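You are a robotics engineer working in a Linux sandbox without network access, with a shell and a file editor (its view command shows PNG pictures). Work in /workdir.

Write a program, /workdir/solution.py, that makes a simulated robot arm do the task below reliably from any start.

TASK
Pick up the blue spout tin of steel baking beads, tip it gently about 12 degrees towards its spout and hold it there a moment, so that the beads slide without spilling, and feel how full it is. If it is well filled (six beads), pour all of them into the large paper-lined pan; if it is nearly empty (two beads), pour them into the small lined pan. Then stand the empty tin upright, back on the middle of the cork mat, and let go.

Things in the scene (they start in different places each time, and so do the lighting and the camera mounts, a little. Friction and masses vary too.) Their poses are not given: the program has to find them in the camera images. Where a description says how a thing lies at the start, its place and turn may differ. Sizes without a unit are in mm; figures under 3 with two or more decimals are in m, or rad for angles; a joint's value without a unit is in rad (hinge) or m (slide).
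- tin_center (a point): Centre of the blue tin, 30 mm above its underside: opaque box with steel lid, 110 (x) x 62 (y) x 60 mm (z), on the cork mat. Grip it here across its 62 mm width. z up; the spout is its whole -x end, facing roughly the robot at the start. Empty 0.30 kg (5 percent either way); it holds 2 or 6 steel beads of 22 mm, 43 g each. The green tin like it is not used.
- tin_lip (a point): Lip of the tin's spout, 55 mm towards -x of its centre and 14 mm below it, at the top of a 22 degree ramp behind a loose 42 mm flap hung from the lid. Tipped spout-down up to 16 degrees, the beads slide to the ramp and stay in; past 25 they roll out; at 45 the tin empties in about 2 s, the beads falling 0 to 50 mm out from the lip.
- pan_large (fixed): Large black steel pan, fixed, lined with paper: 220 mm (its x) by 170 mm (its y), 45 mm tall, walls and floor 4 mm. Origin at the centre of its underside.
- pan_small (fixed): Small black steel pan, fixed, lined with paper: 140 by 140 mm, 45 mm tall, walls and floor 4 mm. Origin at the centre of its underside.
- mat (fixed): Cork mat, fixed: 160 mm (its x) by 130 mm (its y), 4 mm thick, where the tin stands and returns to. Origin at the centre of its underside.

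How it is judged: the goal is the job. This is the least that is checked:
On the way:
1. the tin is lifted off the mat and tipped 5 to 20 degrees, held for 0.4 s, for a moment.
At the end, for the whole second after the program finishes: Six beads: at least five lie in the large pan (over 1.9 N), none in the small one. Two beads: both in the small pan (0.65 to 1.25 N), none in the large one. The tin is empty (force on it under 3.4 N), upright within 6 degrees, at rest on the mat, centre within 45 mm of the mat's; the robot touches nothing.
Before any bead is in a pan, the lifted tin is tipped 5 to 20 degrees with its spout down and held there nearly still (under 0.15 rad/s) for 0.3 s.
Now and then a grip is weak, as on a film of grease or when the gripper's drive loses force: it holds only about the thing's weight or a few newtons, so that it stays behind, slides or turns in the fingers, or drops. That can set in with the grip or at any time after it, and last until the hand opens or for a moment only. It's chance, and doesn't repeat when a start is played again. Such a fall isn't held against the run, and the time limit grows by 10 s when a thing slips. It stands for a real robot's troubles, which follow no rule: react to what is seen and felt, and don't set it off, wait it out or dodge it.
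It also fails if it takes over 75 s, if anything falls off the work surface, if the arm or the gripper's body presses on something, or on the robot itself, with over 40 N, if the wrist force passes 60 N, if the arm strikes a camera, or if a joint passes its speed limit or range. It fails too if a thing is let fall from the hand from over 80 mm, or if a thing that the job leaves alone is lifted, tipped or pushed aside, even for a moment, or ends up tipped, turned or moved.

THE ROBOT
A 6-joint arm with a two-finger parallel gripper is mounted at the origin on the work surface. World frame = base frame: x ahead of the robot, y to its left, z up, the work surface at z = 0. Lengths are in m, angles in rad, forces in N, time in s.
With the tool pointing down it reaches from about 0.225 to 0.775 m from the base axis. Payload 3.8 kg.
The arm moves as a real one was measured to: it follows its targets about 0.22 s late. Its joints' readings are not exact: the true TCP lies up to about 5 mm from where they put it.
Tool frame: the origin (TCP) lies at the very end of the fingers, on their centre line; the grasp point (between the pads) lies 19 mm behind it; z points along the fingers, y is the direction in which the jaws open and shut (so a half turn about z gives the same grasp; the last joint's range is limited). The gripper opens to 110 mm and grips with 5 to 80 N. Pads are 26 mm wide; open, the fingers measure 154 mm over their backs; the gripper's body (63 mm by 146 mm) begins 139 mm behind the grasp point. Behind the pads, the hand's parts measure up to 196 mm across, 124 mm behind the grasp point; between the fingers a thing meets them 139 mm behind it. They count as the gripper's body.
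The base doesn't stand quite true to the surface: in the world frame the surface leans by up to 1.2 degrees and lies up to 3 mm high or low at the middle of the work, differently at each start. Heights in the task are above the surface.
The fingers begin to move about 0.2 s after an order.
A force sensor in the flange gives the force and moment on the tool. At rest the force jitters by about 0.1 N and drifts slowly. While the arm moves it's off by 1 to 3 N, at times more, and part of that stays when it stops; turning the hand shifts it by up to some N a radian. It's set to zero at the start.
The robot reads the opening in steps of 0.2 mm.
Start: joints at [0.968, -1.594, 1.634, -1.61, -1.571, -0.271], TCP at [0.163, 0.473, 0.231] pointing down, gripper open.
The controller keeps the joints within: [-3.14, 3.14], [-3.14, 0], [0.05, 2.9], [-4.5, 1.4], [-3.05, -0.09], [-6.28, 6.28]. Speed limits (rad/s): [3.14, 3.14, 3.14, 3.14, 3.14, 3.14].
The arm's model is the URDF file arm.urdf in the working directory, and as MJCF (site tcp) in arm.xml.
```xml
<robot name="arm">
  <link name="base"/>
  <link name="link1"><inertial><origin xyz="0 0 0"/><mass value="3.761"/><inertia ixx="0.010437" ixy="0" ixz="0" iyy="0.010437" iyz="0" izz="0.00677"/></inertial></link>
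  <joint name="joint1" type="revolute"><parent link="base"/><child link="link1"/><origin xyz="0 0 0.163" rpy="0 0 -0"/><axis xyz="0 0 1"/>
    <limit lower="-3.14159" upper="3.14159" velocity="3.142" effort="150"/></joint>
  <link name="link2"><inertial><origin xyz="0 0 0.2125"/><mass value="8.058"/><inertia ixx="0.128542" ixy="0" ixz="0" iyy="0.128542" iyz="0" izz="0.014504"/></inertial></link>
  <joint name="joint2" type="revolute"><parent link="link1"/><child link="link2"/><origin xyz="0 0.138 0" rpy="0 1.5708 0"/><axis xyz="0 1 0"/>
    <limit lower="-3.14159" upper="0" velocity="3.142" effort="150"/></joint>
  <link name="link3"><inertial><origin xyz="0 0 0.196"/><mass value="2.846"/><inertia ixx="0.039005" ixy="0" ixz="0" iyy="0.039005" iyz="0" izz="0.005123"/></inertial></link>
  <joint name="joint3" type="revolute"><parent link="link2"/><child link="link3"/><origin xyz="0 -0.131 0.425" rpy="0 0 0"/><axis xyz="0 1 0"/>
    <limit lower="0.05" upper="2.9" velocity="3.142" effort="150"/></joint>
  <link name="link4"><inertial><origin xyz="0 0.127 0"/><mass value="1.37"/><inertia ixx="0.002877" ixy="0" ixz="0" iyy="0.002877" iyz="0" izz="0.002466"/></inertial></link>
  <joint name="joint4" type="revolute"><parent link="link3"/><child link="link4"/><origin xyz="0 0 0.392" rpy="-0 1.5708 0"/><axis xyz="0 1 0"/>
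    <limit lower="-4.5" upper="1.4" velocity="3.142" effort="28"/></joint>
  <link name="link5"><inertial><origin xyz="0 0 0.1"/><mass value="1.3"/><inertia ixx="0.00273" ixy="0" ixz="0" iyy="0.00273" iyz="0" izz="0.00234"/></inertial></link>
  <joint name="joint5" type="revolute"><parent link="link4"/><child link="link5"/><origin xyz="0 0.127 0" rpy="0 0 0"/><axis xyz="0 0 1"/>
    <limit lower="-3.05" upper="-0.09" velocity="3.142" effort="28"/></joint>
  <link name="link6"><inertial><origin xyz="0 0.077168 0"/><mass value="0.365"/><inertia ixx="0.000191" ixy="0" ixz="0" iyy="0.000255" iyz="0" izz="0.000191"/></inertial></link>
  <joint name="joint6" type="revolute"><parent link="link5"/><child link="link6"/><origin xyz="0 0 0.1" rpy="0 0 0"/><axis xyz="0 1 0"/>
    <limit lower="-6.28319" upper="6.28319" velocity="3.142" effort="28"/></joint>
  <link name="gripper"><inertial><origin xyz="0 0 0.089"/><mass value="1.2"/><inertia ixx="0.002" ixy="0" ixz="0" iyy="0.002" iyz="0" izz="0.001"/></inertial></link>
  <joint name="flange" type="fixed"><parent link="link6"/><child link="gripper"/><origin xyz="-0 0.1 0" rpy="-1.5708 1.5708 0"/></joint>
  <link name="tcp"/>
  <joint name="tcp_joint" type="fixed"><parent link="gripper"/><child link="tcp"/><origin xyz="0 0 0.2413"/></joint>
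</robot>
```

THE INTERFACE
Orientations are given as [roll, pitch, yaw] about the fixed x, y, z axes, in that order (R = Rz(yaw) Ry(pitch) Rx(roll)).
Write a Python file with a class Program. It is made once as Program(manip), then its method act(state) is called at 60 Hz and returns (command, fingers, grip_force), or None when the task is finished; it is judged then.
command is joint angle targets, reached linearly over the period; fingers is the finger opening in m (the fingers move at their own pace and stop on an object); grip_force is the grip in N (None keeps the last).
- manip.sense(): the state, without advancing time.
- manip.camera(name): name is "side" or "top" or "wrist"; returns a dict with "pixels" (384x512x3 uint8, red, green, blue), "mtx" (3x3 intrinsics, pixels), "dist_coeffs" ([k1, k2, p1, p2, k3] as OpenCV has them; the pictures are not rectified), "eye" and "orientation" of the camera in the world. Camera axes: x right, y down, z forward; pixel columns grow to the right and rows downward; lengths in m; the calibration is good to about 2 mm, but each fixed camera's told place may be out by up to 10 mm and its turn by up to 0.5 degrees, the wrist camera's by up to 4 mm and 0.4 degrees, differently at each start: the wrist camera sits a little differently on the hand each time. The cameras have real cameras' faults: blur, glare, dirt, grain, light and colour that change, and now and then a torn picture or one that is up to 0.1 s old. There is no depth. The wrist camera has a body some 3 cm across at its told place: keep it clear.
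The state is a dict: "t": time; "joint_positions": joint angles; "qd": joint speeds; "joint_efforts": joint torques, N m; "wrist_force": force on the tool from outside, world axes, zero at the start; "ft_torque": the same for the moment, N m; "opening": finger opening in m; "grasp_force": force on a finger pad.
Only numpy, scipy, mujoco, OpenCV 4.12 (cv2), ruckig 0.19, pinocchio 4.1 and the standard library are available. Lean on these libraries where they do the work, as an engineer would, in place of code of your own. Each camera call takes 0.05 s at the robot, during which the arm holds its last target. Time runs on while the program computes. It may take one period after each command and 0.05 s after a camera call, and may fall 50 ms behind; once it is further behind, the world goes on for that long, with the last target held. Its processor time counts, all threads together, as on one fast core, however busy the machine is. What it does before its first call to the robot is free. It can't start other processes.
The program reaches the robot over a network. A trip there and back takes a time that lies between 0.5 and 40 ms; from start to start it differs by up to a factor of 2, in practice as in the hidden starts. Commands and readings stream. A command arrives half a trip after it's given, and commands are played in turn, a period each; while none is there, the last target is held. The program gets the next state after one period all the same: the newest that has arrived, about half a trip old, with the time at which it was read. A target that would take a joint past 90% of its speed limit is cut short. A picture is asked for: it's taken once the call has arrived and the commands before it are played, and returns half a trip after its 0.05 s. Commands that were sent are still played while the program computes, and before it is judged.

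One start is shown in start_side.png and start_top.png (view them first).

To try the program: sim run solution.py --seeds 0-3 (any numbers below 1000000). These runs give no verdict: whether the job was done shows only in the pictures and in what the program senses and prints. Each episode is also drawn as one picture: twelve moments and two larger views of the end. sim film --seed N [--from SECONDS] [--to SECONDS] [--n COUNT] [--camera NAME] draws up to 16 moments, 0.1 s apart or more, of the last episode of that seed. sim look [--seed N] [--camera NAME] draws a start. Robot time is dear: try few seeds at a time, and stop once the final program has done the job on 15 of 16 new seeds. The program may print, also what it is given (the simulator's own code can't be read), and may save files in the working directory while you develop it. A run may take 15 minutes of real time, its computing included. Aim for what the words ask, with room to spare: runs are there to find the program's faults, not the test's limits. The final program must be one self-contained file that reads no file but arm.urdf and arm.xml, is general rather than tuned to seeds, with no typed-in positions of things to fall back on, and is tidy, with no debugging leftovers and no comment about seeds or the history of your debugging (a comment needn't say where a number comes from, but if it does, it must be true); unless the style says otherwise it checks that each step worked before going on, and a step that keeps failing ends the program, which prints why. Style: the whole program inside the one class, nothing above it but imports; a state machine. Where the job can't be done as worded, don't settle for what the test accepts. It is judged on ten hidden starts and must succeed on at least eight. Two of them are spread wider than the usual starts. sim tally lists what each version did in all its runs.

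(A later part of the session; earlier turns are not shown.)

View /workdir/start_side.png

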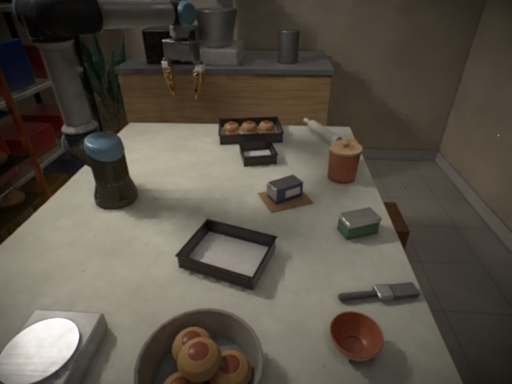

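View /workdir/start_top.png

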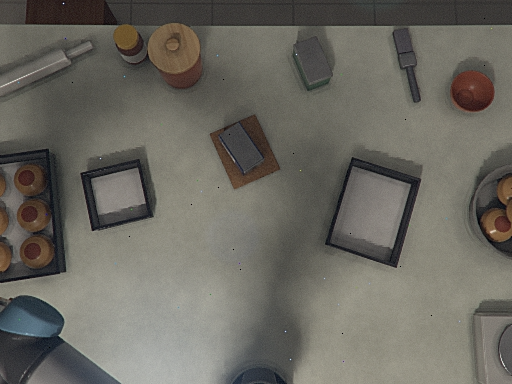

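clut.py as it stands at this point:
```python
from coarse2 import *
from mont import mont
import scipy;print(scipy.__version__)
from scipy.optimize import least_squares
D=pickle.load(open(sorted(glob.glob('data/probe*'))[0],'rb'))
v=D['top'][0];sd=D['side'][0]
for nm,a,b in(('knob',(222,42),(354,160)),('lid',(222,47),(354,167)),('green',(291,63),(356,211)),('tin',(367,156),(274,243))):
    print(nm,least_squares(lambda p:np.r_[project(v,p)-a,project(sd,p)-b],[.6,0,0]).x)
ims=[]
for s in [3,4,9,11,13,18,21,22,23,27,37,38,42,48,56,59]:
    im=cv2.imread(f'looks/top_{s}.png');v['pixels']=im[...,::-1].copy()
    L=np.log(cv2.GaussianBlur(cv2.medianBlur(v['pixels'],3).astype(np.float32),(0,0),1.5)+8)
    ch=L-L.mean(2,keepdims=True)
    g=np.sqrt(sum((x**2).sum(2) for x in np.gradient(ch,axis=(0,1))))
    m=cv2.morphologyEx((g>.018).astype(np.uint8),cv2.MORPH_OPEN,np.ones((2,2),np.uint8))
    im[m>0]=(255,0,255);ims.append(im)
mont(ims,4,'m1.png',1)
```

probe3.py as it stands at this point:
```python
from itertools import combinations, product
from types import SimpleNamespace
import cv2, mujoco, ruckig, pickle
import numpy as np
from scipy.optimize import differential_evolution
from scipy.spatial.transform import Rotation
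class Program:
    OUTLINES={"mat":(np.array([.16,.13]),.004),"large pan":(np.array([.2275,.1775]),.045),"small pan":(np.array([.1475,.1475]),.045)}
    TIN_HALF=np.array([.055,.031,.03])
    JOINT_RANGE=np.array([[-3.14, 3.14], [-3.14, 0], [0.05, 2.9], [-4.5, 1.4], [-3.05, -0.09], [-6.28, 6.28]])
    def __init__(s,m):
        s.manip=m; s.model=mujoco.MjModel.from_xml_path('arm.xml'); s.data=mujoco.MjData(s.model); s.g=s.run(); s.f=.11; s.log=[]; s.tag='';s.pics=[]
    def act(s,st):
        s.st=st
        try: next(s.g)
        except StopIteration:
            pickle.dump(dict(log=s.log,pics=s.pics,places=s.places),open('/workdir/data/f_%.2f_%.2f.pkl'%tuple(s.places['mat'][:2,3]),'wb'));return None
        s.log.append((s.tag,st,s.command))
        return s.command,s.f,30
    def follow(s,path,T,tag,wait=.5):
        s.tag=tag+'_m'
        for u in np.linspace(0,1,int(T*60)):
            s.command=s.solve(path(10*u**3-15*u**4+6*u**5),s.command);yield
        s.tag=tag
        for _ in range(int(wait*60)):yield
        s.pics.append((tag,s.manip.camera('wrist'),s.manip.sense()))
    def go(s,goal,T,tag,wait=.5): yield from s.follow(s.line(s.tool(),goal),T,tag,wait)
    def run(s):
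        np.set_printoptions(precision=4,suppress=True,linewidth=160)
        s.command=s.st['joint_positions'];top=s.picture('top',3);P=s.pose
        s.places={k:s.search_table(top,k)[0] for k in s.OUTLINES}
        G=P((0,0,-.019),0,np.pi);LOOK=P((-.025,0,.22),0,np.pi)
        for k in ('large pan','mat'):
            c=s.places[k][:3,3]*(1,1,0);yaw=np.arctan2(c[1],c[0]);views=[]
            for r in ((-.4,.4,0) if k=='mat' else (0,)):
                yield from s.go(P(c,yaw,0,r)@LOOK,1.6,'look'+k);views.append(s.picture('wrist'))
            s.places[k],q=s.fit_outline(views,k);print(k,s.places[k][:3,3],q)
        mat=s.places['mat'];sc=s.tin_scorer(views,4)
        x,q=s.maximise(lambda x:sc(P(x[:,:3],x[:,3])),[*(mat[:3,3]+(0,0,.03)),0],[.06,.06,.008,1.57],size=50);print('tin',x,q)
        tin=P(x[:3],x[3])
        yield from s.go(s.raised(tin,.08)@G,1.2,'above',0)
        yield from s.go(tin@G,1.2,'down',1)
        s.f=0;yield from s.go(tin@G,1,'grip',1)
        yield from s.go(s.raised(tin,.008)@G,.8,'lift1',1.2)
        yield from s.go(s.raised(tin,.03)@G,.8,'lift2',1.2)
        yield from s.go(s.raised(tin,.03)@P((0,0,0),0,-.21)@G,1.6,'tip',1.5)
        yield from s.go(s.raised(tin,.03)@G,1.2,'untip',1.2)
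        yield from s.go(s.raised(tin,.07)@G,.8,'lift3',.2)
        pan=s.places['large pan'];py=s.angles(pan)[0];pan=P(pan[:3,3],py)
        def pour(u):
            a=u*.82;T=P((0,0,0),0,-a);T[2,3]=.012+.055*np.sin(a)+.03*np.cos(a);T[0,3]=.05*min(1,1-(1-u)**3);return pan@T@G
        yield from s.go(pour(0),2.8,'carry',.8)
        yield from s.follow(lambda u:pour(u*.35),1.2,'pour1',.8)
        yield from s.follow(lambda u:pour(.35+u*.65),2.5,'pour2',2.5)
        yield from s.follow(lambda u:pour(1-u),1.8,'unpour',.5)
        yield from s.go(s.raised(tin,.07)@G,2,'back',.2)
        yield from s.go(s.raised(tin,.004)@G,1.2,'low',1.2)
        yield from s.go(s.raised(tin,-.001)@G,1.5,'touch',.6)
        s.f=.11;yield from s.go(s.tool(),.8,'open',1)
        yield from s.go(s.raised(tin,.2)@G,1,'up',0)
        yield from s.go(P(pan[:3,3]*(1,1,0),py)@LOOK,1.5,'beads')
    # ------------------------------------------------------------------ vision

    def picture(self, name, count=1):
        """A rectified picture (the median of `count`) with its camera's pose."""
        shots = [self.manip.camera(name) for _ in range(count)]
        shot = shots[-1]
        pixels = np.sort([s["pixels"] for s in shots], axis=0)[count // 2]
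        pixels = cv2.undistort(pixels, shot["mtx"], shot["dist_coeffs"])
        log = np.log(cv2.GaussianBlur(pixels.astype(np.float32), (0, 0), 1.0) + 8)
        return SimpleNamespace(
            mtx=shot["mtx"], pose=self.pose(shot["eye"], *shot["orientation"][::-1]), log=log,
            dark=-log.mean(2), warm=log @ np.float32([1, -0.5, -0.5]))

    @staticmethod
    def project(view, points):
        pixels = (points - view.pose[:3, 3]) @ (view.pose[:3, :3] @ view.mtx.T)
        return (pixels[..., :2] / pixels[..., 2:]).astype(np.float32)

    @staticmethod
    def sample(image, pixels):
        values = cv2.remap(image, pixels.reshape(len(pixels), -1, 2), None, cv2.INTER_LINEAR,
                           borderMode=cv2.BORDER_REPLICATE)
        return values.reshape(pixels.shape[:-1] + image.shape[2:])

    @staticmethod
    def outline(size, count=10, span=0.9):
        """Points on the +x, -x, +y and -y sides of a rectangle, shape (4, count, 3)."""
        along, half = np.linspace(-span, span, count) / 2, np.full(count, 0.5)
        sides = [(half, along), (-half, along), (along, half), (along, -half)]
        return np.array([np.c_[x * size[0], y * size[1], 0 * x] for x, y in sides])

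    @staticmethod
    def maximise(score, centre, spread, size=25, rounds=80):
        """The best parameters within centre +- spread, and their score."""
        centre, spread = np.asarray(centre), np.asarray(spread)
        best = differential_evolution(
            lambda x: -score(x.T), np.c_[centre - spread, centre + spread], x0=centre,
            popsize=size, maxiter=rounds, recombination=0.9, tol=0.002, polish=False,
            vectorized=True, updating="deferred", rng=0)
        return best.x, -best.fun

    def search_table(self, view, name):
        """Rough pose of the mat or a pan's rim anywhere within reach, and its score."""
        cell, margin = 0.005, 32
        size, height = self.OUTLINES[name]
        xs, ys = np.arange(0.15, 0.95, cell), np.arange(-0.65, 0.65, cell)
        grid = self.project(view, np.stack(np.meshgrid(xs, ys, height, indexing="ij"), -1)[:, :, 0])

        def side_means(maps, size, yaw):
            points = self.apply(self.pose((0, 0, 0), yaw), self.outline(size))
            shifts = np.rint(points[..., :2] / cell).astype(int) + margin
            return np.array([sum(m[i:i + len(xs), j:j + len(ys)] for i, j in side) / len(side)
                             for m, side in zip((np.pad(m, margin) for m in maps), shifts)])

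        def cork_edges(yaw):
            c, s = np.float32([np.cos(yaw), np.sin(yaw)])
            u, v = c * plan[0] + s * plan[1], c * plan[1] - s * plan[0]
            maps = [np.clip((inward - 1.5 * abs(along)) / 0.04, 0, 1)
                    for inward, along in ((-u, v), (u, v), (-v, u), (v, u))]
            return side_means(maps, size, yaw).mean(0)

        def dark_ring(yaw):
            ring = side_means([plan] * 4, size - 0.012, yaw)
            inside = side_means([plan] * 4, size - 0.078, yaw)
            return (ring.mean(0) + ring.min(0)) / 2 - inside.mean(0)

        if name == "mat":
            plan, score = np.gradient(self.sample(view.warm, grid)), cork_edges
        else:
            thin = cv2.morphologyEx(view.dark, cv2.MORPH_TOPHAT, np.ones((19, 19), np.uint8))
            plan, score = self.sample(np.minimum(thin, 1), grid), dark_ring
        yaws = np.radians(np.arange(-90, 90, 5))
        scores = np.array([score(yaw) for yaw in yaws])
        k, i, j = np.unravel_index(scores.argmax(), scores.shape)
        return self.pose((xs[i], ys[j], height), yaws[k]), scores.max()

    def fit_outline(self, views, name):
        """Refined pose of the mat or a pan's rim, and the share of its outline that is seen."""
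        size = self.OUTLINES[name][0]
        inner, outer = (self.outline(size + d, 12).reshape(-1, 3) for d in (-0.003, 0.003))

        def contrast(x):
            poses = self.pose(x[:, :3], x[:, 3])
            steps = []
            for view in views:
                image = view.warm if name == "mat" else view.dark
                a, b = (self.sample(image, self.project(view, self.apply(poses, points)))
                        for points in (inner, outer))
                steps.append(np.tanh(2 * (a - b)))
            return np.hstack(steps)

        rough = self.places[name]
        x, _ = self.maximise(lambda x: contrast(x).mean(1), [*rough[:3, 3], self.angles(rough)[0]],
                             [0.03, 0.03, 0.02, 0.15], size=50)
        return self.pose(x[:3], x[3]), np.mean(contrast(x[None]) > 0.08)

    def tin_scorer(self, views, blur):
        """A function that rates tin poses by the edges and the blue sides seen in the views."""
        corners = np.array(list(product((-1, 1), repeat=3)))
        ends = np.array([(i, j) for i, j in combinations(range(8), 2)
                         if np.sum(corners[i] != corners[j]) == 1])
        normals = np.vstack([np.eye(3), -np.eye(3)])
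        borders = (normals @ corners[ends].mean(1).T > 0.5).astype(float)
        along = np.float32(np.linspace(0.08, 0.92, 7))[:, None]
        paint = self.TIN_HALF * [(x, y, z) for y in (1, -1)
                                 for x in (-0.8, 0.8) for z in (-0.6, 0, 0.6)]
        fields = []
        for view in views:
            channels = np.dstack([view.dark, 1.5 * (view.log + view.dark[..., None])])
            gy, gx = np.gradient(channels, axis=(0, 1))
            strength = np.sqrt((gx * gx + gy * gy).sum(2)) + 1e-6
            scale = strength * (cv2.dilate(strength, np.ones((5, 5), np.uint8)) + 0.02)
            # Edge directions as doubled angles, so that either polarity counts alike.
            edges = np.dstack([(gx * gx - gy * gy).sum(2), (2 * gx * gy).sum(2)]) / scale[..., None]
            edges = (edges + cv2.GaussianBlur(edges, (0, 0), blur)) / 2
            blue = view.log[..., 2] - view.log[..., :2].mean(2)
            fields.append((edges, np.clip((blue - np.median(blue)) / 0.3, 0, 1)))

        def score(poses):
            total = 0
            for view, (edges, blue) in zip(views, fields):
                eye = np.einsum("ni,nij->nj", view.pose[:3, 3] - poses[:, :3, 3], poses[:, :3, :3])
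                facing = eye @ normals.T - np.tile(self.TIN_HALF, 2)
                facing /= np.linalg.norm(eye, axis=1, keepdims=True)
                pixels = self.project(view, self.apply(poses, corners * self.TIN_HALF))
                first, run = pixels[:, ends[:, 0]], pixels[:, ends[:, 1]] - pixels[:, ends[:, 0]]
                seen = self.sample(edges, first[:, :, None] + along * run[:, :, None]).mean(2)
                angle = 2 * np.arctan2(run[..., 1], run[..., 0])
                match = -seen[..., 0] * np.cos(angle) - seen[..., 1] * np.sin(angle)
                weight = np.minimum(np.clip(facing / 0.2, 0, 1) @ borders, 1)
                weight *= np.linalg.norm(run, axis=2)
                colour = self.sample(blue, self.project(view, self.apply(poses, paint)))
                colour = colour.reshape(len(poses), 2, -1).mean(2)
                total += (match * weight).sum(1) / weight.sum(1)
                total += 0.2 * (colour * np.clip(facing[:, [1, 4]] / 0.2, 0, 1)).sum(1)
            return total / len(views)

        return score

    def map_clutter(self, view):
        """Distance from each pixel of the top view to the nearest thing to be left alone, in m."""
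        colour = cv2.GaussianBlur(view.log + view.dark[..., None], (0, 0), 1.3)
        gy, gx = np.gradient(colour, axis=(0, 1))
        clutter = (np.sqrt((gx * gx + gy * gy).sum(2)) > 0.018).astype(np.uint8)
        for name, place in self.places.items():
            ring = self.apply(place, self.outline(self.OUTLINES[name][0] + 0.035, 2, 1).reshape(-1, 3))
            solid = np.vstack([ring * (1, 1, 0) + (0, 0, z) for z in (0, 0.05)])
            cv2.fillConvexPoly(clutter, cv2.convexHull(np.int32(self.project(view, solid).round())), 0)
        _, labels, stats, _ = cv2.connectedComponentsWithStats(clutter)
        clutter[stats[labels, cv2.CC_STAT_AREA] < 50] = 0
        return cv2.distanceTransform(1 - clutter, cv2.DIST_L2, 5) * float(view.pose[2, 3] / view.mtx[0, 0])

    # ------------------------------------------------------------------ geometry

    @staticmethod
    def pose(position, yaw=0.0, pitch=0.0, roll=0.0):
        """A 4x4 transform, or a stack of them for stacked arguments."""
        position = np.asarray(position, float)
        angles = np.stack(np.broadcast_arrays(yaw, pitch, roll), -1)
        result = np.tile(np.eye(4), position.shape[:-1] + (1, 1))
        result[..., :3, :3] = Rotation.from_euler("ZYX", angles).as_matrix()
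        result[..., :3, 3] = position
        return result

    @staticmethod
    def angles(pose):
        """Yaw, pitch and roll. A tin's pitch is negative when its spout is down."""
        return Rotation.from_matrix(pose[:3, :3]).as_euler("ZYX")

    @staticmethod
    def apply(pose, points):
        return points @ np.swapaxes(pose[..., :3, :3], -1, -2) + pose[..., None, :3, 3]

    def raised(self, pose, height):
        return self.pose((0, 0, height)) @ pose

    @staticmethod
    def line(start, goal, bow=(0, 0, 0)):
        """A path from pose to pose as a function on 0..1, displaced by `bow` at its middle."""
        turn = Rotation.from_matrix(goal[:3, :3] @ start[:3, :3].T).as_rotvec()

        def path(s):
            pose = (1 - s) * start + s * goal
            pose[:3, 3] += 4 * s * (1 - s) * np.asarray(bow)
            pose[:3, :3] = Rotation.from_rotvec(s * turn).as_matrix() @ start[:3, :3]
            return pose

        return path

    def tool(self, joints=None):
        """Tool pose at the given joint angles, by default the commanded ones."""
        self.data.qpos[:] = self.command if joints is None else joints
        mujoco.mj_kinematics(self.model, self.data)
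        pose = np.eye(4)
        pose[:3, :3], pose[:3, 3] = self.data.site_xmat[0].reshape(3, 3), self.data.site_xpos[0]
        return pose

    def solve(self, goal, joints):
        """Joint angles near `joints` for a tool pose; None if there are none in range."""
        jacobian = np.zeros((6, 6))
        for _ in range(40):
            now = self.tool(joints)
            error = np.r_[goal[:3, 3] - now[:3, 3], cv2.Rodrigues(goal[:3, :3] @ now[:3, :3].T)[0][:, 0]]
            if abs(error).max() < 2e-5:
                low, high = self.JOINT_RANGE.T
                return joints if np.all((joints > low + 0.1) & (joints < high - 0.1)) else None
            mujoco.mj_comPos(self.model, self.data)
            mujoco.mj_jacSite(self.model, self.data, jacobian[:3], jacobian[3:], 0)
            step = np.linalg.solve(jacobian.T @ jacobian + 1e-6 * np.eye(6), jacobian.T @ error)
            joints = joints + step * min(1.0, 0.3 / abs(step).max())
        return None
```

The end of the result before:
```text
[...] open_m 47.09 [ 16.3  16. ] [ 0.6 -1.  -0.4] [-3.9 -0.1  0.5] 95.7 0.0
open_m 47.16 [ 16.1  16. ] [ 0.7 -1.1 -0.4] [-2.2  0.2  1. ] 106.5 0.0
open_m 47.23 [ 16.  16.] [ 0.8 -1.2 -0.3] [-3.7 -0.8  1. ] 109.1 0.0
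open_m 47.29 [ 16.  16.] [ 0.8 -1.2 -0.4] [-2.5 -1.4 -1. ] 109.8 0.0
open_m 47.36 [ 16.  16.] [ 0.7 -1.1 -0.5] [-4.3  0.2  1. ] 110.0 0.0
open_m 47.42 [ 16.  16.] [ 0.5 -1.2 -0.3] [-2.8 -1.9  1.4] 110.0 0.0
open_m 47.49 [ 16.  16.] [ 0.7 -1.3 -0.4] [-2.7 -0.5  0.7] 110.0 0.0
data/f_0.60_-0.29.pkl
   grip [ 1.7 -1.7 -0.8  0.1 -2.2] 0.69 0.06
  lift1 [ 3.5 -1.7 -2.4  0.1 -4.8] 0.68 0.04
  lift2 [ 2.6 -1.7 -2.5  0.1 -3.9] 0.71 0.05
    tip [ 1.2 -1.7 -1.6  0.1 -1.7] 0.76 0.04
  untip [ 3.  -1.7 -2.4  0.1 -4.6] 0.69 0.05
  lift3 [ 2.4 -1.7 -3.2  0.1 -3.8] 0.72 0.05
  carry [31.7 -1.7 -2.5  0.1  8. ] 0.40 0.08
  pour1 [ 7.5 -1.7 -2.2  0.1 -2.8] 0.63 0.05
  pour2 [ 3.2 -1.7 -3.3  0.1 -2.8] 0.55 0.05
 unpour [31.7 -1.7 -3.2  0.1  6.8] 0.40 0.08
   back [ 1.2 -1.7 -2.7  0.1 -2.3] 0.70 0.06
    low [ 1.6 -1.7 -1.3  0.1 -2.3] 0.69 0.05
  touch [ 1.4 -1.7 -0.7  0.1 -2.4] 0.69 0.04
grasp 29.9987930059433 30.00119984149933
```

```bash
cd /workdir; cat > p_head.txt <<'E'
from collections import Counter
from itertools import combinations, product
from types import SimpleNamespace

import cv2
import mujoco
import numpy as np
import ruckig
from scipy.optimize import differential_evolution
from scipy.spatial.transform import Rotation


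class Program:
    """Feels how full the blue tin is, pours it into the matching pan and stands it back.

    survey -> inspect_pans -> find_tin -> grip -> feel -> carry -> pour -> put_back
    -> release -> find_tin -> done

    Each state is a generator that yields once a control period and returns the next state.
    A tin that has shifted in the fingers is put back and gripped anew; one that has dropped
    is looked for where it fell.
    """

    class Trouble(Exception):
        """A step went wrong. Arguments: the reason, and the state that deals with it."""

    PERIOD = 1 / 60
    MAX_VISITS = 5
    JOINT_RANGE = np.array([[-3.14, 3.14], [-3.14, 0], [0.05, 2.9],
                            [-4.5, 1.4], [-3.05, -0.09], [-6.28, 6.28]])
    JOINT_SPEED = 2.0
    WRIST = np.array([0, 0, -0.3413])  # where the wrist axes meet, in the tool frame
    PAD_DEPTH = 0.019
    WIDE_OPEN, AJAR, SHUT = 0.110, 0.086, 0.0
    GRIP_FORCE, TOUCH_FORCE, BUMP_FORCE = 30.0, 2.2, 15.0

    # Paces: speed, acceleration, turning speed, turning acceleration.
    FAST = (0.60, 1.5, 1.5, 4.0)
    STEADY = (0.35, 0.7, 0.9, 2.0)
    GENTLE = (0.30, 0.4, 0.7, 1.0)
    TIPPING = (0.10, 0.3, 0.3, 0.6)
    CREEP = (0.005, 0.1, 0.1, 0.5)

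    # Size and height of what is seen from above; a pan's rim stands out beyond its walls.
    OUTLINES = {"mat": (np.array([0.160, 0.130]), 0.004),
                "large pan": (np.array([0.2275, 0.1775]), 0.045),
                "small pan": (np.array([0.1475, 0.1475]), 0.045)}
    TIN_HALF = np.array([0.055, 0.031, 0.030])
    TIN_WEIGHT, BEAD_WEIGHT = 0.30 * 9.81, 0.043 * 9.81
    PAN_FOR = {2: "small pan", 6: "large pan"}
    BEADS_AT_RAMP = {2: (-0.025, 0, -0.016), 6: (0.0, 0, -0.016)}  # their centre in the tin
    FEEL_TILT, POUR_TILT, STEEP_TILT = np.radians([12, 47, 56])
    FEEL_LIFT = 0.040
    CARRY_GAP, POUR_GAP = 0.028, 0.012  # between the tin and the pans' rims
    MAX_SLIDE, MAX_TURN = 0.012, np.radians(10)

    def __init__(self, manip):
        self.manip = manip
        self.model = mujoco.MjModel.from_xml_path("arm.xml")
        self.data = mujoco.MjData(self.model)
        cv2.setNumThreads(1)
        self.sensed = manip.sense()
        self.command = np.array(self.sensed["joint_positions"])
        self.fingers = self.WIDE_OPEN
        self.usual_force = np.zeros(3)
        self.places = {}          # poses of the mat's top and of the pans' rims
        self.top_view = self.clearance = None
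        self.tin = None           # where the tin was last seen or held
        self.hold = None          # the tool's pose in the tin's frame, while the tin is held
        self.first_hold = self.first_sight = None
        self.tare = self.hand_moment = None
        self.beads = None
        self.poured = False
        self.visits = Counter()
        self.enter("survey")

    def act(self, state):
        self.sensed = state
        self.usual_force += 0.05 * (state["wrist_force"] - self.usual_force)
        while self.state not in ("done", "failed"):
            try:
                next(self.steps)
                return self.command, self.fingers, self.GRIP_FORCE
            except StopIteration as end:
                self.enter(end.value)
            except self.Trouble as trouble:
                reason, remedy = trouble.args
                self.say(f"giving up: {reason}" if remedy == "failed" else reason)
                self.enter(remedy)
        return None

    def enter(self, state):
        self.state = state
        self.visits[state] += 1
        if self.visits[state] > self.MAX_VISITS:
            self.say("giving up: too many tries")
            self.state = "failed"
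        if self.state not in ("done", "failed"):
            self.steps = getattr(self, state)()

    def say(self, text):
        print(f"{self.sensed['t']:5.1f} s {self.state}: {text}")

E
cat > p_states.txt <<'E'
    # ------------------------------------------------------------------ states

    def survey(self):
        """Find the mat, the pans and the clutter with the top camera."""
        yield
        self.top_view = self.picture("top", 3)
        for name in self.OUTLINES:
            self.places[name], score = self.search_table(self.top_view, name)
            if score < 0.4:
                raise self.Trouble(f"the {name} is not to be seen", "survey")
        self.clearance = self.map_clutter(self.top_view)
        return "inspect_pans"

    def inspect_pans(self):
        """Measure both pans with the wrist camera while the hand is still empty."""
        hand = self.tool()[:3, 3]
        for name in sorted(self.PAN_FOR.values(),
                           key=lambda name: np.linalg.norm(self.places[name][:3, 3] - hand)):
            view = yield from self.look_at(self.places[name])
            place, seen = self.fit_outline([view], name)
            if seen < 0.6:
                raise self.Trouble(f"the {name}'s rim is unclear", "inspect_pans")
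            self.places[name] = place
        return "find_tin"

    def find_tin(self):
        """Look at the tin from three sides; the job is done if it stands empty on the mat."""
        at_start = self.tin is None
        views, moments = [], []
        for roll in (0.0, 0.4, -0.4):
            views.append((yield from self.look_at(self.places["mat"] if at_start else self.tin, roll)))
            if at_start and roll:
                _, moment = yield from self.wrench(0.15)
                moments.append((moment, self.hand_lever()))
        if at_start:
            change, lever = np.subtract(*moments)
            self.hand_moment = change @ lever / (lever @ lever)
            place, seen = self.fit_outline(views, "mat")
            if seen < 0.4:
                raise self.Trouble("the mat's edge is unclear", "find_tin")
            self.places["mat"] = place
        tin, score = self.fit_tin(views)
        if score < 0.35:
            raise self.Trouble("the tin is not to be seen", "find_tin")
        self.tin = tin
        off_centre = np.linalg.norm((tin - self.places["mat"])[:2, 3])
        if self.poured and off_centre < 0.025 and tin[2, 2] > np.cos(0.1):
            self.say(f"the tin stands {1000 * off_centre:.0f} mm from the middle of the mat")
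            return "done"
        return "grip"

    def grip(self):
        """Take the tin across its width."""
        hold = self.choose_hold()
        grasp = self.tin @ hold
        self.fingers = self.AJAR
        yield from self.move(grasp @ self.pose((0, 0, -0.10)), self.FAST)
        yield from self.move(grasp, self.STEADY)
        yield from self.settle()
        force, moment = yield from self.wrench(0.25)
        self.tare = force, moment - self.hand_moment * self.hand_lever()
        self.fingers = self.SHUT
        yield from self.wait(0.55)
        if abs(self.sensed["opening"] - 2 * self.TIN_HALF[1]) > 0.006:
            raise self.Trouble("the fingers did not close on the tin's sides", "release")
        self.hold = self.first_hold = hold
        self.first_sight = self.sight_lid()
        if self.beads is None:
            return "feel"
        return "put_back" if self.poured else "carry"

    def feel(self):
        """Lift the tin, tip it a little, and count the beads by its weight and its moment."""
        lifted = self.raised(self.held_tin(), self.FEEL_LIFT)
        centre, yaw = lifted[:3, 3], self.angles(lifted)[0]
        yield from self.move_tin(lifted, self.TIPPING)
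        yield from self.check_hold()
        force, _ = yield from self.wrench(0.25)
        yield from self.move_tin(self.pose(centre, yaw, -self.FEEL_TILT), self.TIPPING)
        yield from self.settle()
        yield from self.wait(0.5)
        _, moment = yield from self.wrench(0.5)
        yield from self.check_hold()
        if abs(self.angles(self.held_tin())[1] + self.FEEL_TILT) > np.radians(4):
            raise self.Trouble("the tin did not follow the hand's tilt", "put_back")
        by_weight = (self.tare[0][2] - force[2] - self.TIN_WEIGHT) / self.BEAD_WEIGHT
        few, many = (self.moment_of(n * self.BEAD_WEIGHT, self.BEADS_AT_RAMP[n]) for n in (2, 6))
        by_moment = 2 + 4 * (self.bead_moment(moment) - few) / (many - few)
        count = 0.2 * by_weight + 0.8 * by_moment  # the moment is much the steadier reading
        self.say(f"feels like {count:.1f} beads ({by_weight:.1f} by weight, {by_moment:.1f} by moment)")
        if not 0.6 < abs(count - 4) < 5:
            raise self.Trouble("that is neither two nor six", "put_back")
        self.beads = 6 if count > 4 else 2
        return "carry"

    def carry(self):
        """Bring the tin, level, over the pan, facing the way in which it is best poured."""
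        pan = self.places[self.PAN_FOR[self.beads]]
        bearing, pan_yaw = np.arctan2(pan[1, 3], pan[0, 3]), self.angles(pan)[0]

        def cost(yaw):
            poses = [self.pouring(yaw, tilt) for tilt in np.linspace(0, self.STEEP_TILT, 4)]
            return self.risk(poses) + 0.1 * abs(yaw - bearing) + 0.1 * abs(np.sin(2 * (yaw - pan_yaw)))

        yaws = pan_yaw + np.radians(np.arange(-180, 181, 15))
        yaw = min(yaws[abs(yaws - bearing) < 1.7], key=cost)
        yield from self.ferry(self.pouring(yaw, 0.0), self.GENTLE)
        return "pour"

    def pour(self):
        """Tip the tin over the pan until it feels empty."""
        yaw = self.angles(self.held_tin())[0]
        yield from self.tip(yaw, self.FEEL_TILT + 0.05, self.TIPPING)
        yield from self.check_hold()
        for tilt in (self.POUR_TILT, self.STEEP_TILT):
            yield from self.tip(yaw, tilt, self.TIPPING)
            for _ in range(3):
                yield from self.check_hold()
                _, moment = yield from self.wrench(0.5)
            left = self.bead_moment(moment) / self.moment_of(self.BEAD_WEIGHT, self.BEADS_AT_RAMP[2])
            if left < 0.6:
                break
        self.say(f"poured into the {self.PAN_FOR[self.beads]}; feels like {left:.1f} beads left")
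        yield from self.tip(yaw, 0.0, self.STEADY)
        if left > 1.4:
            raise self.Trouble("the tin is not empty", "pour")
        self.poured = True
        return "put_back"

    def put_back(self):
        """Bring the tin to the middle of the mat and lower it until it is felt to stand."""
        mat = self.places["mat"]
        standing = self.raised(mat, self.TIN_HALF[2])
        yield from self.ferry(standing, self.STEADY if self.poured else self.GENTLE)
        yield from self.move_tin(self.raised(standing, 0.010), self.GENTLE)
        yield from self.settle()
        force, _ = yield from self.wrench(0.1)
        touched = yield from self.move_tin(
            self.raised(standing, -0.015), self.CREEP,
            until=lambda: self.sensed["wrist_force"][2] - force[2] > self.TOUCH_FORCE)
        if not touched:
            raise self.Trouble("the mat was not felt", "release")
        return "release"

    def release(self):
        """Open the hand and draw it back."""
        if self.hold is not None:
            self.tin, self.hold = self.held_tin(), None
        self.fingers = self.AJAR
        yield from self.wait(0.5)
        self.usual_force = np.array(self.sensed["wrist_force"])
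        yield from self.move(self.tool() @ self.pose((0, 0, -0.10)), self.FAST)
        return "find_tin"

    # ------------------------------------------------------------------ handling the tin

    def held_tin(self):
        return self.tool() @ np.linalg.inv(self.hold)

    def choose_hold(self):
        """The tool's pose in the tin's frame for gripping it."""
        return self.pose((0, 0, -self.PAD_DEPTH), 0, np.pi)

    def check_hold(self):
        """See how the tin sits in the fingers: allow for a small slip, regrip after a large one."""
        yield from self.settle()
        for count in (1, 3):  # a second look rules out a faulty picture
            slip = self.measure_slip(self.picture("wrist", count))
            slide, turn = self.extent(self.hold @ np.linalg.inv(self.first_hold) @ slip)
            if slide < 0.005 and turn < np.radians(5):
                return
        self.hold = np.linalg.inv(slip) @ self.first_hold
        slide, turn = self.extent(slip)
        self.say(f"the tin has slid {1000 * slide:.0f} mm and turned {np.degrees(turn):.0f} degrees")
        if self.state != "put_back" and (slide > self.MAX_SLIDE or turn > self.MAX_TURN):
            raise self.Trouble("it needs a new grip", "put_back")

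    def pouring(self, yaw, tilt):
        """The tin's pose over its pan: the further it tips, the closer its lip is to the middle."""
        progress = np.sin(np.pi / 2 * np.clip(tilt / 0.45, 0, 1))
        gap = self.CARRY_GAP + progress * (self.POUR_GAP - self.CARRY_GAP)
        height = gap + self.TIN_HALF @ (abs(np.sin(tilt)), 0, np.cos(tilt))
        rim = self.places[self.PAN_FOR[self.beads]][:3, 3]
        return self.pose(rim, yaw) @ self.pose((progress * self.TIN_HALF[0], 0, height), 0, -tilt)

    def tip(self, yaw, tilt, pace):
        """Tip the tin over its pan from its present tilt to another."""
        tin = self.held_tin()
        start = -self.angles(tin)[1]
        offset = self.line(np.linalg.inv(self.pouring(yaw, start)) @ tin, np.eye(4))
        yield from self.follow(
            lambda s: self.pouring(yaw, start + s * (tilt - start)) @ offset(s) @ self.hold, pace)

    def ferry(self, goal, pace):
        """Level the tin above the rims and take it over `goal`, skirting what is in the way."""
        pans = self.PAN_FOR.values()
        height = max(self.places[name][2, 3] for name in pans) + self.CARRY_GAP + self.TIN_HALF[2]
        tin = self.held_tin()
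        start, goal = (self.pose((*pose[:2, 3], height), self.angles(pose)[0]) for pose in (tin, goal))
        rise = height - self.TIN_HALF[2] - (tin[2, 3] - abs(tin[2, :3]) @ self.TIN_HALF)
        if tin[2, 2] < np.cos(0.3):
            start[2, 3] = tin[2, 3] + max(rise, 0)
            yield from self.move_tin(self.raised(tin, max(rise, 0)), pace)
        yield from self.move_tin(start, pace)
        yield from self.check_hold()
        inward = -(start + goal)[:3, 3] * (1, 1, 0)
        inward /= np.linalg.norm(inward)

        def cost(bow):
            poses = [self.line(start, goal, bow * inward)(s) for s in np.linspace(0, 1, 15)]
            over_pans = np.mean([self.outside(name, np.array(poses)[:, :3, 3]) < 0.04 for name in pans])
            return self.risk(poses) + over_pans + 0.4 * bow

        path = self.line(start, goal, min(np.linspace(0, 0.25, 6), key=cost) * inward)
        yield from self.move_tin(start, pace)
        yield from self.follow(lambda s: path(s) @ self.hold, pace)
        yield from self.check_hold()

    def outside(self, name, points):
        """How far points lie outside the outline of the mat or a pan (negative inside)."""
        local = self.apply(np.linalg.inv(self.places[name]), points)
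        return (abs(local[..., :2]) - self.OUTLINES[name][0] / 2).max(-1)

    def risk(self, poses):
        """A penalty for tin poses that come near clutter or fold or stretch the arm too far."""
        body = [self.TIN_HALF * corner for corner in product((-1, 0, 1), (-1, 0, 1), (-1, 1))]
        body += list(product((-0.015, 0.015), (-0.055, 0.055), (0.0, 0.04)))  # the fingers' backs
        pixels = self.project(self.top_view, self.apply(np.array(poses), np.array(body)))
        crowding = np.clip(1 - self.sample(self.clearance, pixels) / 0.04, 0, 1) ** 2
        joints, strain = self.command, 0.0
        for pose in poses:
            joints = self.solve(pose @ self.hold, joints)
            if joints is None:
                return np.inf
            strain = max(strain, joints[2] - 2.4, 0.5 - joints[2], abs(joints[4] + np.pi / 2) - 1.0)
        return 2 * crowding.max() + 5 * crowding.mean() + 30 * strain ** 2

    # ------------------------------------------------------------------ feeling

    def wrench(self, seconds):
        """Mean force and moment on the tool over a wait."""
        readings = []
        for _ in self.wait(seconds):
            yield
            readings.append((self.sensed["wrist_force"], self.sensed["ft_torque"]))
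        return np.mean(readings, axis=0)

    def hand_lever(self):
        """Moment of a unit weight at unit distance along the tool's axis."""
        return np.cross(self.tool()[:3, 2], (0, 0, -1))

    def moment_of(self, weight, point):
        """Moment at the wrist, about the tipping axis, of a weight at a point of the held tin."""
        tin = self.held_tin()
        lever = self.apply(tin, np.array(point)) - self.apply(self.tool(), self.WRIST)
        return np.cross(lever[0], (0, 0, -weight)) @ tin[:3, 1]

    def bead_moment(self, moment):
        """What is left of a measured moment without the hand's and the empty tin's shares."""
        load = moment - self.tare[1] - self.hand_moment * self.hand_lever()
        return load @ self.held_tin()[:3, 1] - self.moment_of(self.TIN_WEIGHT, (0, 0, 0))

    # ------------------------------------------------------------------ moving

    def tick(self):
        """Let one period pass, and notice if the tin has left the fingers."""
        yield
        if self.hold is not None and self.sensed["opening"] < 2 * self.TIN_HALF[1] - 0.008:
            raise self.Trouble("the tin has dropped", "release")

    def wait(self, seconds):
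        for _ in range(round(seconds / self.PERIOD)):
            yield from self.tick()

    def settle(self):
        """Wait until the arm has caught up with its targets."""
        for _ in self.wait(1.0):
            if abs(self.sensed["joint_positions"] - self.command).max() < 0.001:
                return
            yield

    def look_at(self, place, roll=0.0):
        """A wrist picture of a place on the table, from above or rolled to one side."""
        x, y = place[:2, 3]
        lean = np.clip(2.5 * (np.hypot(x, y) - 0.68), 0, 0.4)  # keeps far places within reach
        self.fingers = self.WIDE_OPEN
        yield from self.move(self.pose((x, y, 0), np.arctan2(y, x), -lean, roll)
                             @ self.pose((-0.025, 0, 0.22), 0, np.pi), self.FAST)
        yield from self.settle()
        return self.picture("wrist", 1 if self.visits[self.state] == 1 else 3)

    def move_tin(self, goal, pace, until=None):
        path = self.line(self.held_tin(), goal)
        return self.follow(lambda s: path(s) @ self.hold, pace, until)

    def move(self, goal, pace):
        return self.follow(self.line(self.tool(), goal), pace)

    def follow(self, path, pace, until=None):
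        """Take the tool along a path. Returns True if `until` stopped it on the way."""
        knots = np.linspace(0, 1, 25)
        poses, joints = [path(s) for s in knots], [self.command]
        for pose in poses[1:]:
            joints.append(self.solve(pose, joints[-1]))
            if joints[-1] is None:
                raise self.Trouble("the move is out of reach", "failed")
        strides = [self.extent(np.linalg.inv(a) @ b) for a, b in zip(poses, poses[1:])]
        length, turn = np.max(strides, axis=0) / knots[1] + 1e-6
        swing = abs(np.diff(joints, axis=0)).max() / knots[1]
        if swing < 1e-3:
            return False
        limits, timing = ruckig.InputParameter(1), ruckig.Trajectory(1)
        limits.current_position, limits.target_position = [0.0], [1.0]
        limits.max_velocity = [min(pace[0] / length, pace[2] / turn, self.JOINT_SPEED / swing)]
        limits.max_acceleration = [min(pace[1] / length, pace[3] / turn)]
        limits.max_jerk = [8 * limits.max_acceleration[0]]
        ruckig.Ruckig(1).calculate(limits, timing)
        spline = CubicSpline(knots, joints)
        for t in np.arange(0, timing.duration, self.PERIOD) + self.PERIOD:
            self.command = spline(timing.at_time(min(t, timing.duration))[0][0])
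            yield from self.tick()
            arrived = until is not None and until()
            if arrived or np.linalg.norm(self.sensed["wrist_force"] - self.usual_force) > self.BUMP_FORCE:
                self.command = np.array(self.sensed["joint_positions"])
                if arrived:
                    return True
                raise self.Trouble("the hand ran into something", "release")
        return False

E
cat > p_vision2.txt <<'E'
    def fit_tin(self, views):
        """The tin's pose near where it is expected, and its score."""
        mat = self.places["mat"][:3, 3]
        near, yaw = (mat, 0.0) if self.tin is None else (self.tin[:3, 3], self.angles(self.tin)[0])
        rate = self.tin_scorer(views, 4)
        x, score = self.maximise(lambda x: rate(self.pose(x[:, :3], x[:, 3])),
                                 [*near[:2], mat[2] + self.TIN_HALF[2], yaw],
                                 [0.07, 0.07, 0.010, np.pi / 2], size=60)
        return self.pose(x[:3], x[3]), score

    def lid_scorer(self, view):
        """A function that rates displacements of the held tin by the outline of its lid."""
        tin = self.tool(self.sensed["joint_positions"]) @ np.linalg.inv(self.first_hold)
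        inner, outer = (self.outline(2 * self.TIN_HALF + d, 14).reshape(-1, 3) + self.TIN_HALF * (0, 0, 1)
                        for d in (-0.002, 0.002))
        shown = inner[:, 0] > -0.038  # the gripper's body may hide the spout end

        def score(shifts):
            a, b = (self.project(view, self.apply(tin @ shifts, ring[shown])) for ring in (inner, outer))
            warm, dark = (self.sample(image, b) - self.sample(image, a) for image in (view.warm, view.dark))
            return np.tanh(3 * warm + 1.5 * abs(dark)).mean(1)

        return score

    def sight_lid(self):
        """Where the freshly gripped tin appears, relative to where it is taken to be."""
        rate = self.lid_scorer(self.picture("wrist", 3))
        x, _ = self.maximise(lambda x: rate(self.pose(x[:, :3], x[:, 3], x[:, 4])),
                             np.zeros(5), [0.012, 0.008, 0.012, 0.03, 0.05], size=40)
        return self.pose(x[:3], *x[3:])

    def measure_slip(self, view):
        """The tin's pose relative to how it was gripped.

        It can turn about the pads, and slide downwards: out of the fingers and, while
        tipped, by a like amount towards its spout.
        """
        def slips(x):
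            out, forward, turn = x.T
            slide = np.c_[-forward * abs(out), 0 * out, -out]
            return self.pose(0 * slide, 0, turn) @ self.pose(slide, 0 * turn)

        rate = self.lid_scorer(view)
        x, _ = self.maximise(lambda x: rate(self.first_sight @ slips(x)),
                             [0.02, 0.5, 0.0], [0.03, 0.7, 0.9], size=70)
        return slips(x[None])[0]
E
sed -i 's/^from scipy.optimize/from scipy.interpolate import CubicSpline\nfrom scipy.optimize/' p_head.txt
cat p_head.txt p_states.txt p_motion.txt p_vision.txt p_vision2.txt > solution.py
cat > dev_tail.txt <<'E'

import pickle
Base=Program
class Program(Base):
    def __init__(s,m):
        class W:
            def sense(_):return m.sense()
            def camera(_,n):
                p=m.camera(n);s.pics.append((s.state,n,p,s.sensed));return p
        s.pics=[];s.log=[];s.ev=[];super().__init__(W())
    def fit_tin(s,v):
        r=super().fit_tin(v);s.ev.append(('tin',v,s.tin,dict(s.places),r))
        s.say(f'[tin {np.round(r[0][:3,3],4)} {np.round(np.degrees(s.angles(r[0])),1)} score {r[1]:.2f} matz {s.places["mat"][2,3]:.4f} hand {s.hand_moment:.3f}]');return r
    def measure_slip(s,v):
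        r=super().measure_slip(v);s.ev.append(('slip',s.sensed['t'],s.state,r,len(s.pics)-1,s.first_sight,s.first_hold));return r
    def enter(s,st):
        if st=='release' and s.hold is not None: s.say('[release at %.1f mm]'%(1e3*(s.held_tin()[2,3]-.03-s.places['mat'][2,3])))
        s.t0=s.sensed['t'];super().enter(st)
    def fault(s,r): return r
    def act(s,st):
        r=super().act(st);s.log.append((s.state,st,s.command))
        if r is None:
            print('slips',' '.join('%.0f/%.0f/%.0f'%(e[3][0,3]*1e3,e[3][2,3]*1e3,np.degrees(s.angles(e[3])[1])) for e in s.ev if e[0]=='slip'))
            pickle.dump(dict(log=s.log,pics=s.pics,places=s.places,ev=s.ev),open('/workdir/data/r_%.2f_%.2f.pkl'%tuple(s.places['mat'][:2,3]),'wb'))
            print('saved r_%.2f_%.2f'%tuple(s.places['mat'][:2,3]))
            return None
        return s.fault(r)
E
cat solution.py dev_tail.txt > dev.py; sim run dev.py --seeds 3-6
```

```text
seed 3: stopped at 0.29 s: the program stopped with an error, or used up its computing time (0.29 s)
  peaks (forces smoothed over 0.04 s; joint_speed as a share of its limit): {'wrist_N': 0.03, 'joint_speed': 0.0}
  printed:
    Traceback (most recent call last):
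      File "/workdir/dev.py", line 712, in act
        r=super().act(st);s.log.append((s.state,st,s.command))
      File "/workdir/dev.py", line 83, in act
        next(self.steps)
        ~~~~^^^^^^^^^^^^
      File "/workdir/dev.py", line 123, in inspect_pans
        view = yield from self.look_at(self.places[name])
               ^^^^^^^^^^^^^^^^^^^^^^^^^^^^^^^^^^^^^^^^^^
      File "/workdir/dev.py", line 391, in look_at
        yield from self.move(self.pose((x, y, 0), np.arctan2(y, x), -lean, roll)
      File "/workdir/dev.py", line 411, in follow
        strides = [self.extent(np.linalg.inv(a) @ b) for a, b in zip(poses, poses[1:])]
                   ^^^^^^^^^^^
    AttributeError: 'Program' object has no attribute 'extent'
seed 4: stopped at 0.27 s: the program stopped with an error, or used up its computing time (0.27 s)
  peaks (forces smoothed over 0.04 s; joint_speed as a share of its limit): {'wrist_N': 0.02, 'joint_speed': 0.0}
  printed:
    Traceback (most recent call last):
      File "/workdir/dev.py", line 712, in act
        r=super().act(st);s.log.append((s.state,st,s.command))
      File "/workdir/dev.py", line 83, in act
        next(self.steps)
        ~~~~^^^^^^^^^^^^
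      File "/workdir/dev.py", line 123, in inspect_pans
        view = yield from self.look_at(self.places[name])
               ^^^^^^^^^^^^^^^^^^^^^^^^^^^^^^^^^^^^^^^^^^
      File "/workdir/dev.py", line 391, in look_at
        yield from self.move(self.pose((x, y, 0), np.arctan2(y, x), -lean, roll)
      File "/workdir/dev.py", line 411, in follow
        strides = [self.extent(np.linalg.inv(a) @ b) for a, b in zip(poses, poses[1:])]
                   ^^^^^^^^^^^
    AttributeError: 'Program' object has no attribute 'extent'
seed 5: stopped at 0.29 s: the program stopped with an error, or used up its computing time (0.29 s)
  peaks (forces smoothed over 0.04 s; joint_speed as a share of its limit): {'wrist_N': 0.02, 'joint_speed': 0.0}
  printed:
    Traceback (most recent call last):
      File "/workdir/dev.py", line 712, in act
        r=super().act(st);s.log.append((s.state,st,s.command))
      File "/workdir/dev.py", line 83, in act
        next(self.steps)
        ~~~~^^^^^^^^^^^^
      File "/workdir/dev.py", line 123, in inspect_pans
        view = yield from self.look_at(self.places[name])
               ^^^^^^^^^^^^^^^^^^^^^^^^^^^^^^^^^^^^^^^^^^
      File "/workdir/dev.py", line 391, in look_at
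        yield from self.move(self.pose((x, y, 0), np.arctan2(y, x), -lean, roll)
      File "/workdir/dev.py", line 411, in follow
        strides = [self.extent(np.linalg.inv(a) @ b) for a, b in zip(poses, poses[1:])]
                   ^^^^^^^^^^^
    AttributeError: 'Program' object has no attribute 'extent'
seed 6: stopped at 0.29 s: the program stopped with an error, or used up its computing time (0.29 s)
  peaks (forces smoothed over 0.04 s; joint_speed as a share of its limit): {'wrist_N': 0.02, 'joint_speed': 0.0}
  printed:
    Traceback (most recent call last):
      File "/workdir/dev.py", line 712, in act
        r=super().act(st);s.log.append((s.state,st,s.command))
      File "/workdir/dev.py", line 83, in act
        next(self.steps)
        ~~~~^^^^^^^^^^^^
      File "/workdir/dev.py", line 123, in inspect_pans
        view = yield from self.look_at(self.places[name])
               ^^^^^^^^^^^^^^^^^^^^^^^^^^^^^^^^^^^^^^^^^^
      File "/workdir/dev.py", line 391, in look_at
        yield from self.move(self.pose((x, y, 0), np.arctan2(y, x), -lean, roll)
      File "/workdir/dev.py", line 411, in follow
        strides = [self.extent(np.linalg.inv(a) @ b) for a, b in zip(poses, poses[1:])]
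                   ^^^^^^^^^^^
    AttributeError: 'Program' object has no attribute 'extent'
4 run
```

```bash
cd /workdir; grep -q "def extent" solution.py || python3 - <<'E'
s=open('solution.py').read()
s=s.replace('''    @staticmethod
    def apply(''','''    @staticmethod
    def extent(pose):
        """How far a transform moves and how far it turns."""
        return np.linalg.norm(pose[:3, 3]), Rotation.from_matrix(pose[:3, :3]).magnitude()

    @staticmethod
    def apply(''')
open('solution.py','w').write(s)
E
cat solution.py dev_tail.txt > dev.py; sim run dev.py --seeds 3
```

```text
seed 3: ran (44.59 s, 0.71 s of it while the program computed)
  peaks (forces smoothed over 0.04 s; joint_speed as a share of its limit): {'wrist_N': 7.91, 'joint_speed': 0.53}
  printed:
      9.3 s find_tin: [tin [0.5321 0.0231 0.0358] [31.  0.  0.] score 0.55 matz 0.0022 hand 2.642]
     17.2 s feel: feels like 1.8 beads (3.2 by weight, 1.4 by moment)
     29.0 s pour: poured into the small pan; feels like -0.1 beads left
     36.7 s put_back: [release at 4.3 mm]
     42.7 s find_tin: [tin [0.5439 0.0255 0.0377] [28.4  0.   0. ] score 0.59 matz 0.0022 hand 2.642]
     42.7 s find_tin: the tin stands 1 mm from the middle of the mat
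    slips -0/-0/1 -0/-1/0 -0/-1/0 -0/-0/0 -1/-2/1 0/-2/-1 -0/-2/-0 0/-2/-0 0/-0/0 1/-3/-1
    saved r_0.54_0.03
seed 3 drawn, picture: /workdir/pics/film_17_3.png
1 run
```

View /workdir/pics/film_17_3.png

```bash
cd /workdir; sim run dev.py --seeds 4-9
```

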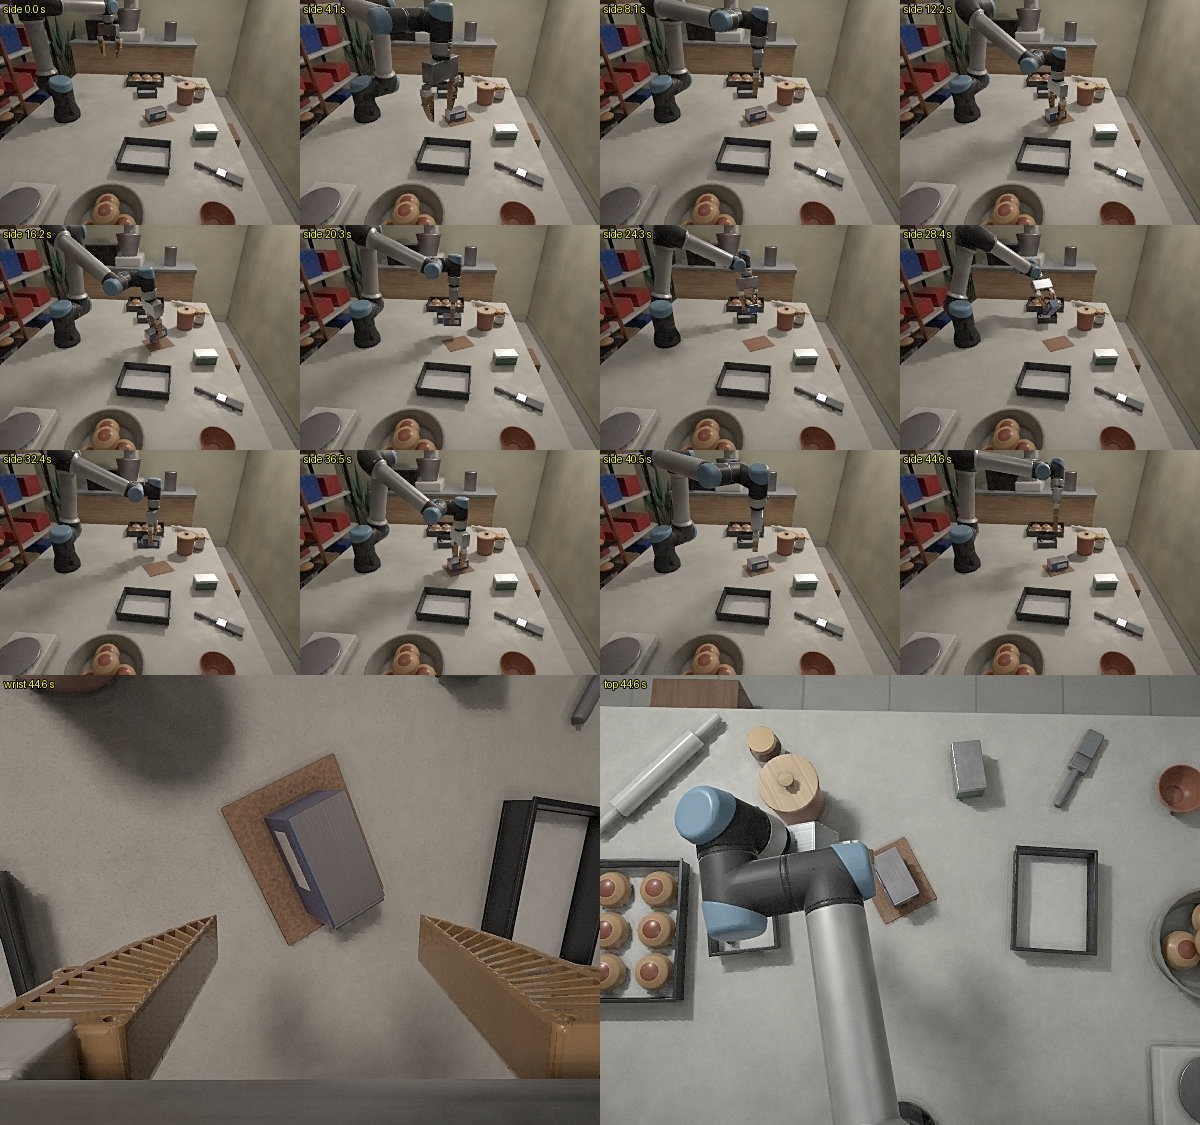

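```text
seed 4: ran (41.98 s, 0.79 s of it while the program computed)
  peaks (forces smoothed over 0.04 s; joint_speed as a share of its limit): {'wrist_N': 6.75, 'joint_speed': 0.46}
  printed:
      9.1 s find_tin: [tin [0.5479 0.0274 0.0393] [18.4  0.   0. ] score 0.59 matz 0.0017 hand 2.686]
     16.9 s feel: feels like 3.3 beads (3.3 by weight, 3.3 by moment)
     27.9 s pour: poured into the small pan; feels like 0.1 beads left
     34.3 s put_back: [release at 8.0 mm]
     40.1 s find_tin: [tin [0.5382 0.0157 0.0383] [5.6 0.  0. ] score 0.61 matz 0.0017 hand 2.686]
     40.1 s find_tin: the tin stands 1 mm from the middle of the mat
    slips -1/-1/1 0/-1/2 -0/-2/1 0/0/3 0/-3/-2 -0/-2/2 -1/-2/2 -0/-2/1 0/0/3 -0/-3/-0
    saved r_0.54_0.02
seed 5: ran (47.89 s, 0.79 s of it while the program computed)
  peaks (forces smoothed over 0.04 s; joint_speed as a share of its limit): {'wrist_N': 6.05, 'joint_speed': 0.47}
  printed:
      9.6 s find_tin: [tin [0.4541 0.2895 0.0384] [-13.6   0.    0. ] score 0.52 matz 0.0060 hand 3.123]
     17.8 s feel: feels like 5.2 beads (6.9 by weight, 4.7 by moment)
     30.9 s pour: poured into the large pan; feels like 0.1 beads left
     39.8 s put_back: [release at 3.3 mm]
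     46.0 s find_tin: [tin [0.4396 0.2839 0.0383] [-11.   0.   0.] score 0.54 matz 0.0060 hand 3.123]
     46.0 s find_tin: the tin stands 1 mm from the middle of the mat
    slips 0/-0/-0 -0/0/-1 0/-1/-1 -1/1/-1 0/0/-0 0/-2/-2 0/-2/-2 0/-2/-2 -2/-2/-3 -0/-2/-0
    saved r_0.44_0.29
seed 6: ran (45.53 s, 0.8 s of it while the program computed)
  peaks (forces smoothed over 0.04 s; joint_speed as a share of its limit): {'wrist_N': 6.59, 'joint_speed': 0.46}
  printed:
     10.0 s find_tin: [tin [0.4895 0.3454 0.0427] [30.8  0.   0. ] score 0.50 matz 0.0070 hand 2.445]
     18.0 s feel: feels like 7.0 beads (7.8 by weight, 6.8 by moment)
     29.4 s pour: poured into the large pan; feels like 0.3 beads left
     37.8 s put_back: [release at 6.1 mm]
     43.6 s find_tin: [tin [0.4847 0.3325 0.0421] [39.5  0.   0. ] score 0.54 matz 0.0070 hand 2.445]
     43.6 s find_tin: the tin stands 2 mm from the middle of the mat
    slips -0/-0/2 -0/-0/2 -1/-1/2 -1/-1/2 0/-1/0 -2/-2/1 -1/-2/-0 -1/-2/-0 0/-2/-0 -0/-2/1
    saved r_0.48_0.33
seed 7: ran (45.13 s, 0.73 s of it while the program computed)
  peaks (forces smoothed over 0.04 s; joint_speed as a share of its limit): {'wrist_N': 5.92, 'joint_speed': 0.42}
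  printed:
      9.0 s find_tin: [tin [ 0.6365 -0.2548  0.036 ] [-6.  0.  0.] score 0.58 matz 0.0019 hand 2.697]
     17.0 s feel: feels like 6.5 beads (7.3 by weight, 6.3 by moment)
     29.1 s pour: poured into the large pan; feels like -1.5 beads left
     37.5 s put_back: [release at 4.8 mm]
     43.3 s find_tin: [tin [ 0.6362 -0.2549  0.0359] [-19.9   0.    0. ] score 0.60 matz 0.0019 hand 2.697]
     43.3 s find_tin: the tin stands 1 mm from the middle of the mat
    slips -0/-1/0 -0/-1/0 -0/-1/1 -1/1/1 0/-1/-1 -0/-2/0 -0/-2/0 -0/-2/-0 -1/1/1 -2/-2/3
    saved r_0.64_-0.25
seed 8: ran (46.39 s, 0.67 s of it while the program computed)
  peaks (forces smoothed over 0.04 s; joint_speed as a share of its limit): {'wrist_N': 5.42, 'joint_speed': 0.5}
  printed:
      9.3 s find_tin: [tin [0.4963 0.2762 0.037 ] [9.8 0.  0. ] score 0.61 matz 0.0034 hand 2.589]
     17.1 s feel: feels like 3.2 beads (4.0 by weight, 3.0 by moment)
     31.5 s pour: poured into the small pan; feels like 0.8 beads left
     38.9 s put_back: [release at 3.8 mm]
     44.6 s find_tin: [tin [0.5058 0.2711 0.0376] [16.6  0.   0. ] score 0.63 matz 0.0034 hand 2.589]
     44.6 s find_tin: the tin stands 1 mm from the middle of the mat
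    slips 0/-1/1 0/-0/0 0/-1/-0 0/1/2 0/-0/0 -1/-1/1 -1/-1/1 -1/-1/0 0/-1/2 0/-1/2 0/-1/2 0/1/2 0/-1/0
    saved r_0.51_0.27
seed 9: ran (46.71 s, 0.7 s of it while the program computed)
  peaks (forces smoothed over 0.04 s; joint_speed as a share of its limit): {'wrist_N': 5.53, 'joint_speed': 0.43}
  printed:
      8.5 s find_tin: [tin [ 0.6356 -0.251   0.0387] [-0.5  0.   0. ] score 0.58 matz 0.0048 hand 2.632]
     16.4 s feel: feels like 2.9 beads (4.6 by weight, 2.4 by moment)
     30.1 s pour: poured into the small pan; feels like 0.4 beads left
     39.1 s put_back: [release at 6.8 mm]
     44.9 s find_tin: [tin [ 0.6183 -0.258   0.0396] [-6.4  0.   0. ] score 0.57 matz 0.0048 hand 2.632]
     44.9 s find_tin: the tin stands 3 mm from the middle of the mat
    slips 0/-2/0 -0/-2/-1 0/-2/1 0/-1/3 0/-2/2 0/-2/2 0/-2/2 0/-2/2 0/-1/3 -1/-3/1
    saved r_0.62_-0.26
seed 4 drawn, picture: /workdir/pics/film_23_4.png
seed 5 drawn, picture: /workdir/pics/film_23_5.png
seed 6 drawn, picture: /workdir/pics/film_23_6.png
seed 7 drawn, picture: /workdir/pics/film_23_7.png
seed 8 drawn, picture: /workdir/pics/film_23_8.png
seed 9 drawn, picture: /workdir/pics/film_23_9.png
6 run
```

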